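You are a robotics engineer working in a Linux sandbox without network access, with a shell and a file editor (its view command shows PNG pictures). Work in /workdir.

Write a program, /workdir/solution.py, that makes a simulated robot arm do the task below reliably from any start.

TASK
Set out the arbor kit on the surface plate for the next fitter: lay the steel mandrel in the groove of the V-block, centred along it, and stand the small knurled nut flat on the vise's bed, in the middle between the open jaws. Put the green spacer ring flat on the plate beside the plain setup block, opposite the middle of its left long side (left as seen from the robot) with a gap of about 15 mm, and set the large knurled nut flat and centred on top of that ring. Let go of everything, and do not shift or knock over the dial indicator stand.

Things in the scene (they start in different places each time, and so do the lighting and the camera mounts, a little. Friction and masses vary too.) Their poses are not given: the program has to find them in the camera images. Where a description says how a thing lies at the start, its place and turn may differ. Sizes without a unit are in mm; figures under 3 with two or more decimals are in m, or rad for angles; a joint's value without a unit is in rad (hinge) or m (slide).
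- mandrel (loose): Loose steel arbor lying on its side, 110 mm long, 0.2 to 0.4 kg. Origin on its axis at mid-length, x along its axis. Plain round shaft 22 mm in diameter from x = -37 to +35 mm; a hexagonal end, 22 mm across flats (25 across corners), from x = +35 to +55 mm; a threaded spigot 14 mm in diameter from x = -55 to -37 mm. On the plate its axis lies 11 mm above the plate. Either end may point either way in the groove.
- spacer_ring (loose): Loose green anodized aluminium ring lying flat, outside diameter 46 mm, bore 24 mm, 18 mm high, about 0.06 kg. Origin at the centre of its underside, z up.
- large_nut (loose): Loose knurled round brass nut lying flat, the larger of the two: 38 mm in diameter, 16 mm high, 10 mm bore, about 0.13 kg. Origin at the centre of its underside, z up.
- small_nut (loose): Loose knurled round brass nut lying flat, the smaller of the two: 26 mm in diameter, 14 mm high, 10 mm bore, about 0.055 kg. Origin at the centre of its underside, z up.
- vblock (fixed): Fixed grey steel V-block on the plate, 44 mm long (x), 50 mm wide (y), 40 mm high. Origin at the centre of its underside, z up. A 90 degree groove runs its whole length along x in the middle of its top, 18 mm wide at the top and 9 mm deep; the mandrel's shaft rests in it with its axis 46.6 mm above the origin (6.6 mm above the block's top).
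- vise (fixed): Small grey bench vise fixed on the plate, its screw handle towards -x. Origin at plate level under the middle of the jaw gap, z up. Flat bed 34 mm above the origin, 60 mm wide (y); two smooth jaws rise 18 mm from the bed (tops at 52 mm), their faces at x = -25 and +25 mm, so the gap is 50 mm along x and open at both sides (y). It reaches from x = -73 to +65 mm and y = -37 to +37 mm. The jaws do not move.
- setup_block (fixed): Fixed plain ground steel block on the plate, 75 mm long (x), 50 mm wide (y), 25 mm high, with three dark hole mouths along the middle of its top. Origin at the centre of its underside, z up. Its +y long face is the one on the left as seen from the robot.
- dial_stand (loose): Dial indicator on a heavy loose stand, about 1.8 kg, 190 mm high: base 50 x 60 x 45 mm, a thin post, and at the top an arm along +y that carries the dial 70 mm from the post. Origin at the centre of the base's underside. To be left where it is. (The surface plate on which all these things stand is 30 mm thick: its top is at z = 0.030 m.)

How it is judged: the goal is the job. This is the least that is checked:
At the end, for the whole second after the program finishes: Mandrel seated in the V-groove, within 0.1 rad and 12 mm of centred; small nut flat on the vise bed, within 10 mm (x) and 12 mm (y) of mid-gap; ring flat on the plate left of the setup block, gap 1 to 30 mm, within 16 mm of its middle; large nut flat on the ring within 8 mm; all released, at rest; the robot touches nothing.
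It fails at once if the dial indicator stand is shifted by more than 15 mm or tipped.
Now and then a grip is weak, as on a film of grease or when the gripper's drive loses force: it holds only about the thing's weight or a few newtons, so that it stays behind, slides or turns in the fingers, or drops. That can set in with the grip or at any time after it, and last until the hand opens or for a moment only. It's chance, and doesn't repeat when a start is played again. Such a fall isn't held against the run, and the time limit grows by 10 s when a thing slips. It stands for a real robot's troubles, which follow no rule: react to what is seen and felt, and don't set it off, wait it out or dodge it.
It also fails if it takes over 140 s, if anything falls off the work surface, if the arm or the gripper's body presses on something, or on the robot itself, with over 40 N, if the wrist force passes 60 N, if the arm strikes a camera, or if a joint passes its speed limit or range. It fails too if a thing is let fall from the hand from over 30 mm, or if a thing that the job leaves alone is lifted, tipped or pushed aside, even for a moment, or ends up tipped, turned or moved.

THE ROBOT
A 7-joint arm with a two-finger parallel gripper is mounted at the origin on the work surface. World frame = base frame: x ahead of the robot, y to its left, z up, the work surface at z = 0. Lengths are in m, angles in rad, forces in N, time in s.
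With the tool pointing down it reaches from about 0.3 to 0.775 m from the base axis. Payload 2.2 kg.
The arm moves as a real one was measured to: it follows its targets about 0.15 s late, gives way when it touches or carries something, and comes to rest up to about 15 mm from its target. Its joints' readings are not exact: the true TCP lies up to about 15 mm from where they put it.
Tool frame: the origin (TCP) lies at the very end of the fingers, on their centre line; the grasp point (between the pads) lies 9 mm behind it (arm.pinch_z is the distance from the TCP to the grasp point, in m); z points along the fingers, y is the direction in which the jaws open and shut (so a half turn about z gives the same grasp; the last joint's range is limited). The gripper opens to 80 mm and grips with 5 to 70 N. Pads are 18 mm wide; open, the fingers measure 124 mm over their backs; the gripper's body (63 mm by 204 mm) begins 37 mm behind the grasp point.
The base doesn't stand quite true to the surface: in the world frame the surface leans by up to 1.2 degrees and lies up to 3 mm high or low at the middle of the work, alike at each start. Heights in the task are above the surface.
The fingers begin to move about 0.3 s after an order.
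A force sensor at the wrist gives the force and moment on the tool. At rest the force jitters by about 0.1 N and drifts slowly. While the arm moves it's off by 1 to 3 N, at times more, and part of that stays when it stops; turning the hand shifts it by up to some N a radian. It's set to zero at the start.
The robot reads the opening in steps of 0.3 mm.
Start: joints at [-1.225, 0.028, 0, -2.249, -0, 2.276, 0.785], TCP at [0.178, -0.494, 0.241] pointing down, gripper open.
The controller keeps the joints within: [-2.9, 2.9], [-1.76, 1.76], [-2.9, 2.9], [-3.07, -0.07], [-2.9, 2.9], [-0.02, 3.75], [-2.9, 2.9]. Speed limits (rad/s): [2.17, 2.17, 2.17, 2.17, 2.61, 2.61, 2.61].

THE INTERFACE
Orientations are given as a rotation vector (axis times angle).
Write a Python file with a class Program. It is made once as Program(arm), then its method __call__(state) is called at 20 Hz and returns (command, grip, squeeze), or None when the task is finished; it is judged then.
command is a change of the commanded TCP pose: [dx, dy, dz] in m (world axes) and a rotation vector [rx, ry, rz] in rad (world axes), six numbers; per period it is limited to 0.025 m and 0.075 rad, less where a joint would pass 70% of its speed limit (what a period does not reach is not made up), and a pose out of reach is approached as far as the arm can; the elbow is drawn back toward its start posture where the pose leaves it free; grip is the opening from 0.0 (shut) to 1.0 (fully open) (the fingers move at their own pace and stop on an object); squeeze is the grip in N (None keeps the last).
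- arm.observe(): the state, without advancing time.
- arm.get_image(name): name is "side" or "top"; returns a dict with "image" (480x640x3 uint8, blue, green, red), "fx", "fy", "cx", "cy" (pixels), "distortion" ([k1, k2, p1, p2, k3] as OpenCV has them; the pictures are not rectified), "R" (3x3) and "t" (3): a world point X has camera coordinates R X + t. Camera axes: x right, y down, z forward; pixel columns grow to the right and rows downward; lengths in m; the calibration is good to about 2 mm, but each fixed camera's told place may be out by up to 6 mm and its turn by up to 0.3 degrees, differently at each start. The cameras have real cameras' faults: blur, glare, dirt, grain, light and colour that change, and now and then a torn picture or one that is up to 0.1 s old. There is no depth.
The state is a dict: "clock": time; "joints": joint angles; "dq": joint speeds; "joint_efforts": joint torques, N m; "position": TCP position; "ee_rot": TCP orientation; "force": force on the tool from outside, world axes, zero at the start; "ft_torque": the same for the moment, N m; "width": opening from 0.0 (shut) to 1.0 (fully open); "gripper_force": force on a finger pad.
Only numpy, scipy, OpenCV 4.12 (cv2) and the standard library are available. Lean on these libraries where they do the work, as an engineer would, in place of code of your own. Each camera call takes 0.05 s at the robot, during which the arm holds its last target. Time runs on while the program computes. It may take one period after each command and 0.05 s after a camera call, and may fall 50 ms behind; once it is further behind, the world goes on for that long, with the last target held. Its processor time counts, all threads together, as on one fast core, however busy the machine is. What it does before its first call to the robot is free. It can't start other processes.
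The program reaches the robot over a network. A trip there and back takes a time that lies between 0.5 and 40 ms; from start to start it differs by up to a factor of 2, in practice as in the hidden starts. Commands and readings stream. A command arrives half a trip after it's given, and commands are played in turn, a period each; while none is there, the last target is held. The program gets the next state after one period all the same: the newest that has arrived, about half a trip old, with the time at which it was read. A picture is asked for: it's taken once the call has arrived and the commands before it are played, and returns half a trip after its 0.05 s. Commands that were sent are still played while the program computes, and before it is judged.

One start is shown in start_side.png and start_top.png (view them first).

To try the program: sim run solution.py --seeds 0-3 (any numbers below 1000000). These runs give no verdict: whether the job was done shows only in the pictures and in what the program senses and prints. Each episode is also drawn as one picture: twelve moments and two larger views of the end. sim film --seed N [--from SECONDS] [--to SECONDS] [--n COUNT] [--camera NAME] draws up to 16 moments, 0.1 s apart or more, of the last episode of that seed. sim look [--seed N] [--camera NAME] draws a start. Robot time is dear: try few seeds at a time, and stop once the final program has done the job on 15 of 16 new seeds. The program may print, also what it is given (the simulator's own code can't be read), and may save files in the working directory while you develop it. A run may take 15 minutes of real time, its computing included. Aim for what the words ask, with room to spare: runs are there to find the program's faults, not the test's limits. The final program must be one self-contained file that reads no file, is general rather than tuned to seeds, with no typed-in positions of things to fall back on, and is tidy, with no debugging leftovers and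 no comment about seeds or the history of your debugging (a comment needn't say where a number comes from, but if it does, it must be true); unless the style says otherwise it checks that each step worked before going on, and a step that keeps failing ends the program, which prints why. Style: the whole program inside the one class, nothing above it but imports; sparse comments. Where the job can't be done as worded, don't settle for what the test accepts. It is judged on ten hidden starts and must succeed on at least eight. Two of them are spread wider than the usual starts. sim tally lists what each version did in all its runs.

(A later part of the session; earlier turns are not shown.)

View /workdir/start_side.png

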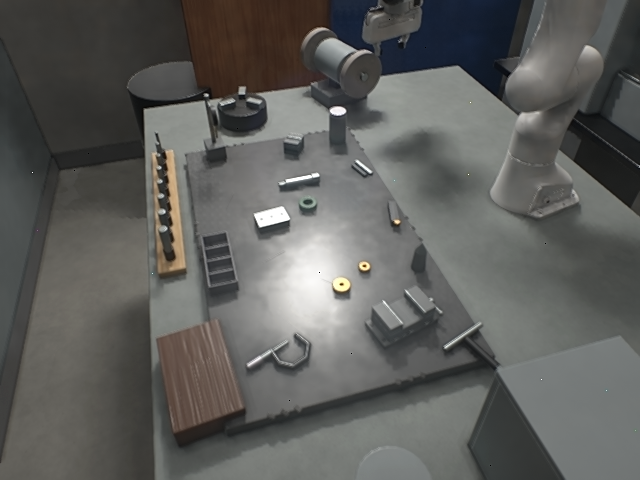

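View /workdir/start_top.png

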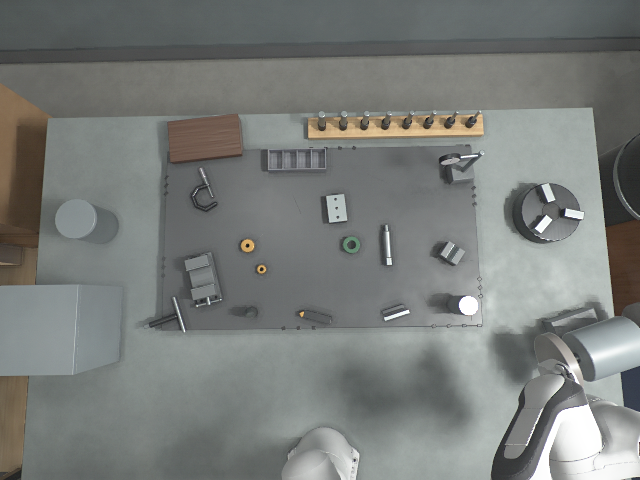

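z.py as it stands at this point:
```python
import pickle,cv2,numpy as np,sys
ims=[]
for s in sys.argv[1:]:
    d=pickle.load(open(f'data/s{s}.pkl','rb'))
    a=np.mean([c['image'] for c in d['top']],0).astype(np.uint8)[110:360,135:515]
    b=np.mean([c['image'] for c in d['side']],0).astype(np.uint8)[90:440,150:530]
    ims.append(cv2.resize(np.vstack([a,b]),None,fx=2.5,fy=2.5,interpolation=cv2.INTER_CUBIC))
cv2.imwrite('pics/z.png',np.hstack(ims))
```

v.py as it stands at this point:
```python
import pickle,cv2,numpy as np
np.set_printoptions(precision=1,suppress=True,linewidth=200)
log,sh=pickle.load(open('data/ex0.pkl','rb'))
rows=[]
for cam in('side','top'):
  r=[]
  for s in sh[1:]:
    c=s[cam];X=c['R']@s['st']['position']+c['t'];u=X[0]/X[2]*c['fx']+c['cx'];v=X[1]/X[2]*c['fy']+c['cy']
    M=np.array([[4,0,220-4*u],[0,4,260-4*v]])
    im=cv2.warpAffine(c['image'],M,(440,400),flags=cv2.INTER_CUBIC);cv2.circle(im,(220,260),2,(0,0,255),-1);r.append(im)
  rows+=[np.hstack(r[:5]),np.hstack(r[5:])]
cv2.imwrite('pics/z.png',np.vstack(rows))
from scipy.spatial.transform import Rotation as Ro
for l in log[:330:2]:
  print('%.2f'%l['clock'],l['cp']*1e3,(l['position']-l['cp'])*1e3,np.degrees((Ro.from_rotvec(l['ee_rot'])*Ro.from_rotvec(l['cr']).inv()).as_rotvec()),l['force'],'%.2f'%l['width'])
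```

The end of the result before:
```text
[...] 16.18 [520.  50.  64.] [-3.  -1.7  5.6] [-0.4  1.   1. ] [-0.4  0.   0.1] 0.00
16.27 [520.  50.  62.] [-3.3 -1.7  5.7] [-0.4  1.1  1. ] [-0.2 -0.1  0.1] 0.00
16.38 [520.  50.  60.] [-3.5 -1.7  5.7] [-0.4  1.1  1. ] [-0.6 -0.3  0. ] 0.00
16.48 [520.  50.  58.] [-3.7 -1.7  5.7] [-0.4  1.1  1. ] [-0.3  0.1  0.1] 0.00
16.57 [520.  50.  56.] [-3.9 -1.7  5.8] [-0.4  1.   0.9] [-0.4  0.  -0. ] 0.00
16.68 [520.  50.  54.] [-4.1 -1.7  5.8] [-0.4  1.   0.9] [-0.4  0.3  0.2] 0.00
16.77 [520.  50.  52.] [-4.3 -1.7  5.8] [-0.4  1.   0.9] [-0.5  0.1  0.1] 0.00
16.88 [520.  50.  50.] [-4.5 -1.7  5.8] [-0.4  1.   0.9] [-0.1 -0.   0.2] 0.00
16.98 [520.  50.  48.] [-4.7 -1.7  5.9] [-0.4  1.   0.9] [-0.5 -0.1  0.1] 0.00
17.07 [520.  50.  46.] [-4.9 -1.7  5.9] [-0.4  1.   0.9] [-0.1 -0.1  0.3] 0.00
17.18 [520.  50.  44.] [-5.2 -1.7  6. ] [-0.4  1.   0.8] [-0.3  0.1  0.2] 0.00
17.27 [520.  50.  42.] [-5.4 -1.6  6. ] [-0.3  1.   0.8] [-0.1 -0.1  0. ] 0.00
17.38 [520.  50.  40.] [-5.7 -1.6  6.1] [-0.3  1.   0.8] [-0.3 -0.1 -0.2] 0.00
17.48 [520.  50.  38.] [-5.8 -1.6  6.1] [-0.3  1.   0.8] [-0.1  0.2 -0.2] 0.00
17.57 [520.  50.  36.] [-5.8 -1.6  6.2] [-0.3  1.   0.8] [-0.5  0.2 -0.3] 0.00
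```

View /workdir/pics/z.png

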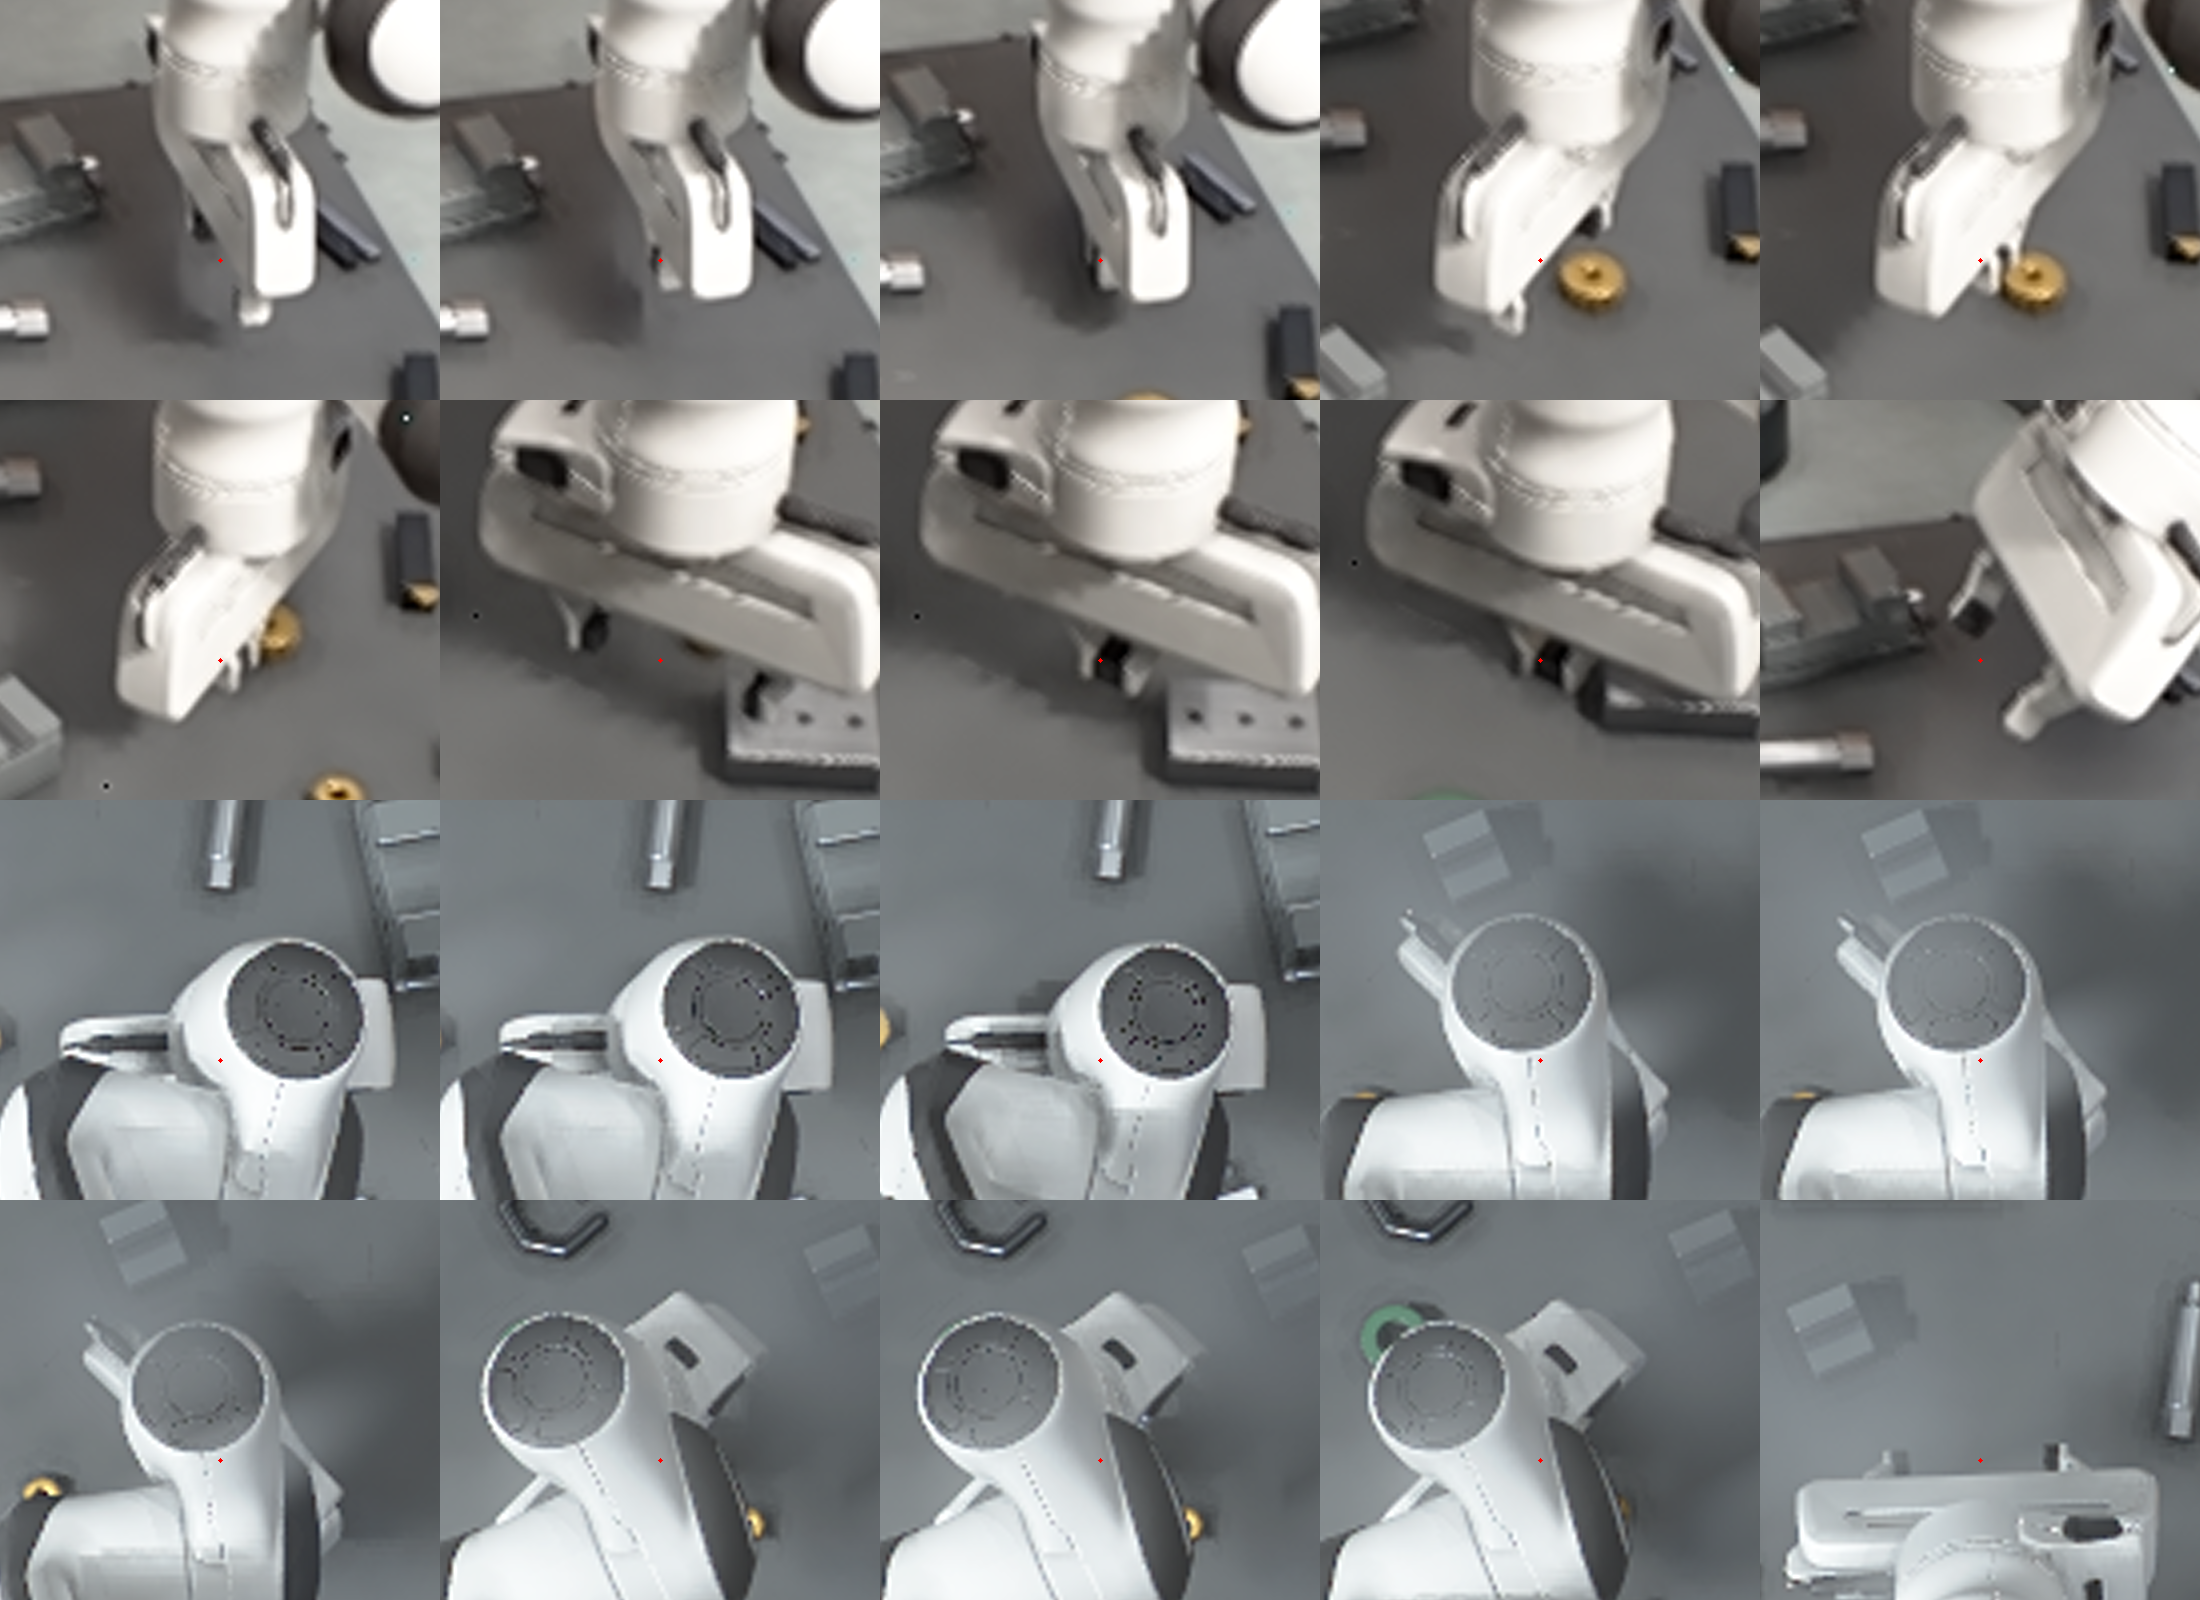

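```bash
cd /workdir; cat > r.py <<'E'
import pickle,cv2,numpy as np,sys
def rect(c,im,z,x0=.8,y0=.46,s=.0005,w=1840,h=1040):
    K=np.array([[c['fx'],0,c['cx']],[0,c['fy'],c['cy']],[0,0,1]])
    A=np.array([[0,-s,x0],[-s,0,y0],[0,0,z],[0,0,1]])
    return cv2.warpPerspective(im,K@np.c_[c['R'],c['t']]@A,(w,h),flags=cv2.INTER_CUBIC|cv2.WARP_INVERSE_MAP)
d=pickle.load(open('data/s17.pkl','rb'))
a=np.mean([c['image'] for c in d['top']],0).astype(np.uint8)
o=rect(d['top'][0],a,.03)
for x in np.arange(.3,.8,.05): cv2.putText(o,'-%.2f'%x,(0,int((.8-x)/.0005)+4),0,.5,(0,0,255))
for y in np.arange(-.4,.45,.05): cv2.putText(o,'|%.2f'%y,(int((.46-y)/.0005)-2,1030),0,.5,(0,0,255))
b=np.mean([c['image'] for c in d['side']],0).astype(np.uint8)
cv2.imwrite('pics/z.png',np.vstack([o,cv2.resize(b[90:320,150:518],None,fx=5,fy=5,interpolation=cv2.INTER_CUBIC)]))
log,sh=pickle.load(open('data/ex0.pkl','rb'))
cv2.imwrite('pics/z2.png',cv2.resize(np.vstack([np.hstack([sh[i][k]['image'] for k in('side','top')]) for i in (3,9)]),None,fx=1.5,fy=1.5))
from scipy.spatial.transform import Rotation as Ro
def fk(q):
    T=np.eye(4)
    for a,d,al,t in zip([0,0,0,.0825,-.0825,0,.088],[.333,0,.316,0,.384,0,0],np.array([0,-1,1,1,-1,1,1])*np.pi/2,q):
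        c,s,ca,sa=np.cos(t),np.sin(t),np.cos(al),np.sin(al)
        T=T@np.array([[c,-s,0,a],[s*ca,c*ca,-sa,-sa*d],[s*sa,c*sa,ca,ca*d],[0,0,0,1]])
    return T
for s in sh:
    st=s['st'];T=fk(st['joints']);print(s['tag'],st['position'].round(4),(T[:3,:3].T@(st['position']-T[:3,3])).round(5),Ro.from_matrix(T[:3,:3].T@Ro.from_rotvec(st['ee_rot']).as_matrix()).as_rotvec().round(4),st['joints'].round(2),st['force'].round(1))
E
python3 r.py
```

View /workdir/pics/z.png

View /workdir/pics/z2.png

```text
bg [ 0.1779 -0.4939  0.2396] [-0.     -0.      0.2192] [ 0.     -0.     -0.7854] [-1.23  0.03  0.   -2.25 -0.    2.28  0.79] [0. 0. 0.]
open [ 0.4697 -0.1309  0.076 ] [-0.     -0.      0.2192] [ 0.     -0.     -0.7854] [-0.46  0.29  0.17 -2.43 -0.11  2.71  0.57] [-0.7 -0.1 -0.3]
shut [ 0.4697 -0.1309  0.0759] [-0.     -0.      0.2192] [ 0.     -0.     -0.7854] [-0.39  0.29  0.11 -2.43 -0.08  2.71  0.57] [-0.7 -0.2 -0.2]
touch [ 0.4651 -0.1292  0.0395] [-0.     -0.      0.2192] [ 0.     -0.     -0.7854] [-0.32  0.38  0.04 -2.43 -0.06  2.8   0.57] [-5.9  1.3 11.5]
open [0.5199 0.0497 0.0765] [-0.     -0.      0.2192] [ 0.     -0.     -0.7854] [ 0.    0.36  0.09 -2.31 -0.05  2.66  1.7 ] [-0.4  0.2 -0.1]
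shut [0.5198 0.0486 0.0761] [-0.      0.      0.2192] [ 0.     -0.     -0.7854] [ 0.03  0.36  0.06 -2.31 -0.05  2.66  1.7 ] [-0.3 -0.1  0. ]
touch [0.5143 0.0485 0.0361] [-0.      0.      0.2192] [ 0.     -0.     -0.7854] [ 0.06  0.45  0.03 -2.31 -0.04  2.74  1.7 ] [-5.8 -0.6  9.4]
open [0.5303 0.2207 0.0768] [-0.     -0.      0.2192] [ 0.      0.     -0.7854] [ 0.3   0.46  0.09 -2.13 -0.06  2.58  0.42] [-0.5 -0.6  0.1]
shut [0.5305 0.2197 0.0763] [ 0.     -0.      0.2192] [ 0.      0.     -0.7854] [ 0.33  0.46  0.06 -2.13 -0.05  2.58  0.42] [-0.8 -0.6  0.2]
touch [0.5251 0.2177 0.0335] [-0.     -0.      0.2192] [ 0.      0.     -0.7854] [ 0.36  0.55  0.03 -2.12 -0.04  2.66  0.42] [-5.1 -2.3  8.5]
tilt [0.5502 0.0012 0.1987] [-0.     -0.      0.2192] [ 0.     -0.     -0.7854] [-0.17  0.12  0.2  -2.62  0.12  3.42  0.65] [-0.5  0.  -0.1]
```

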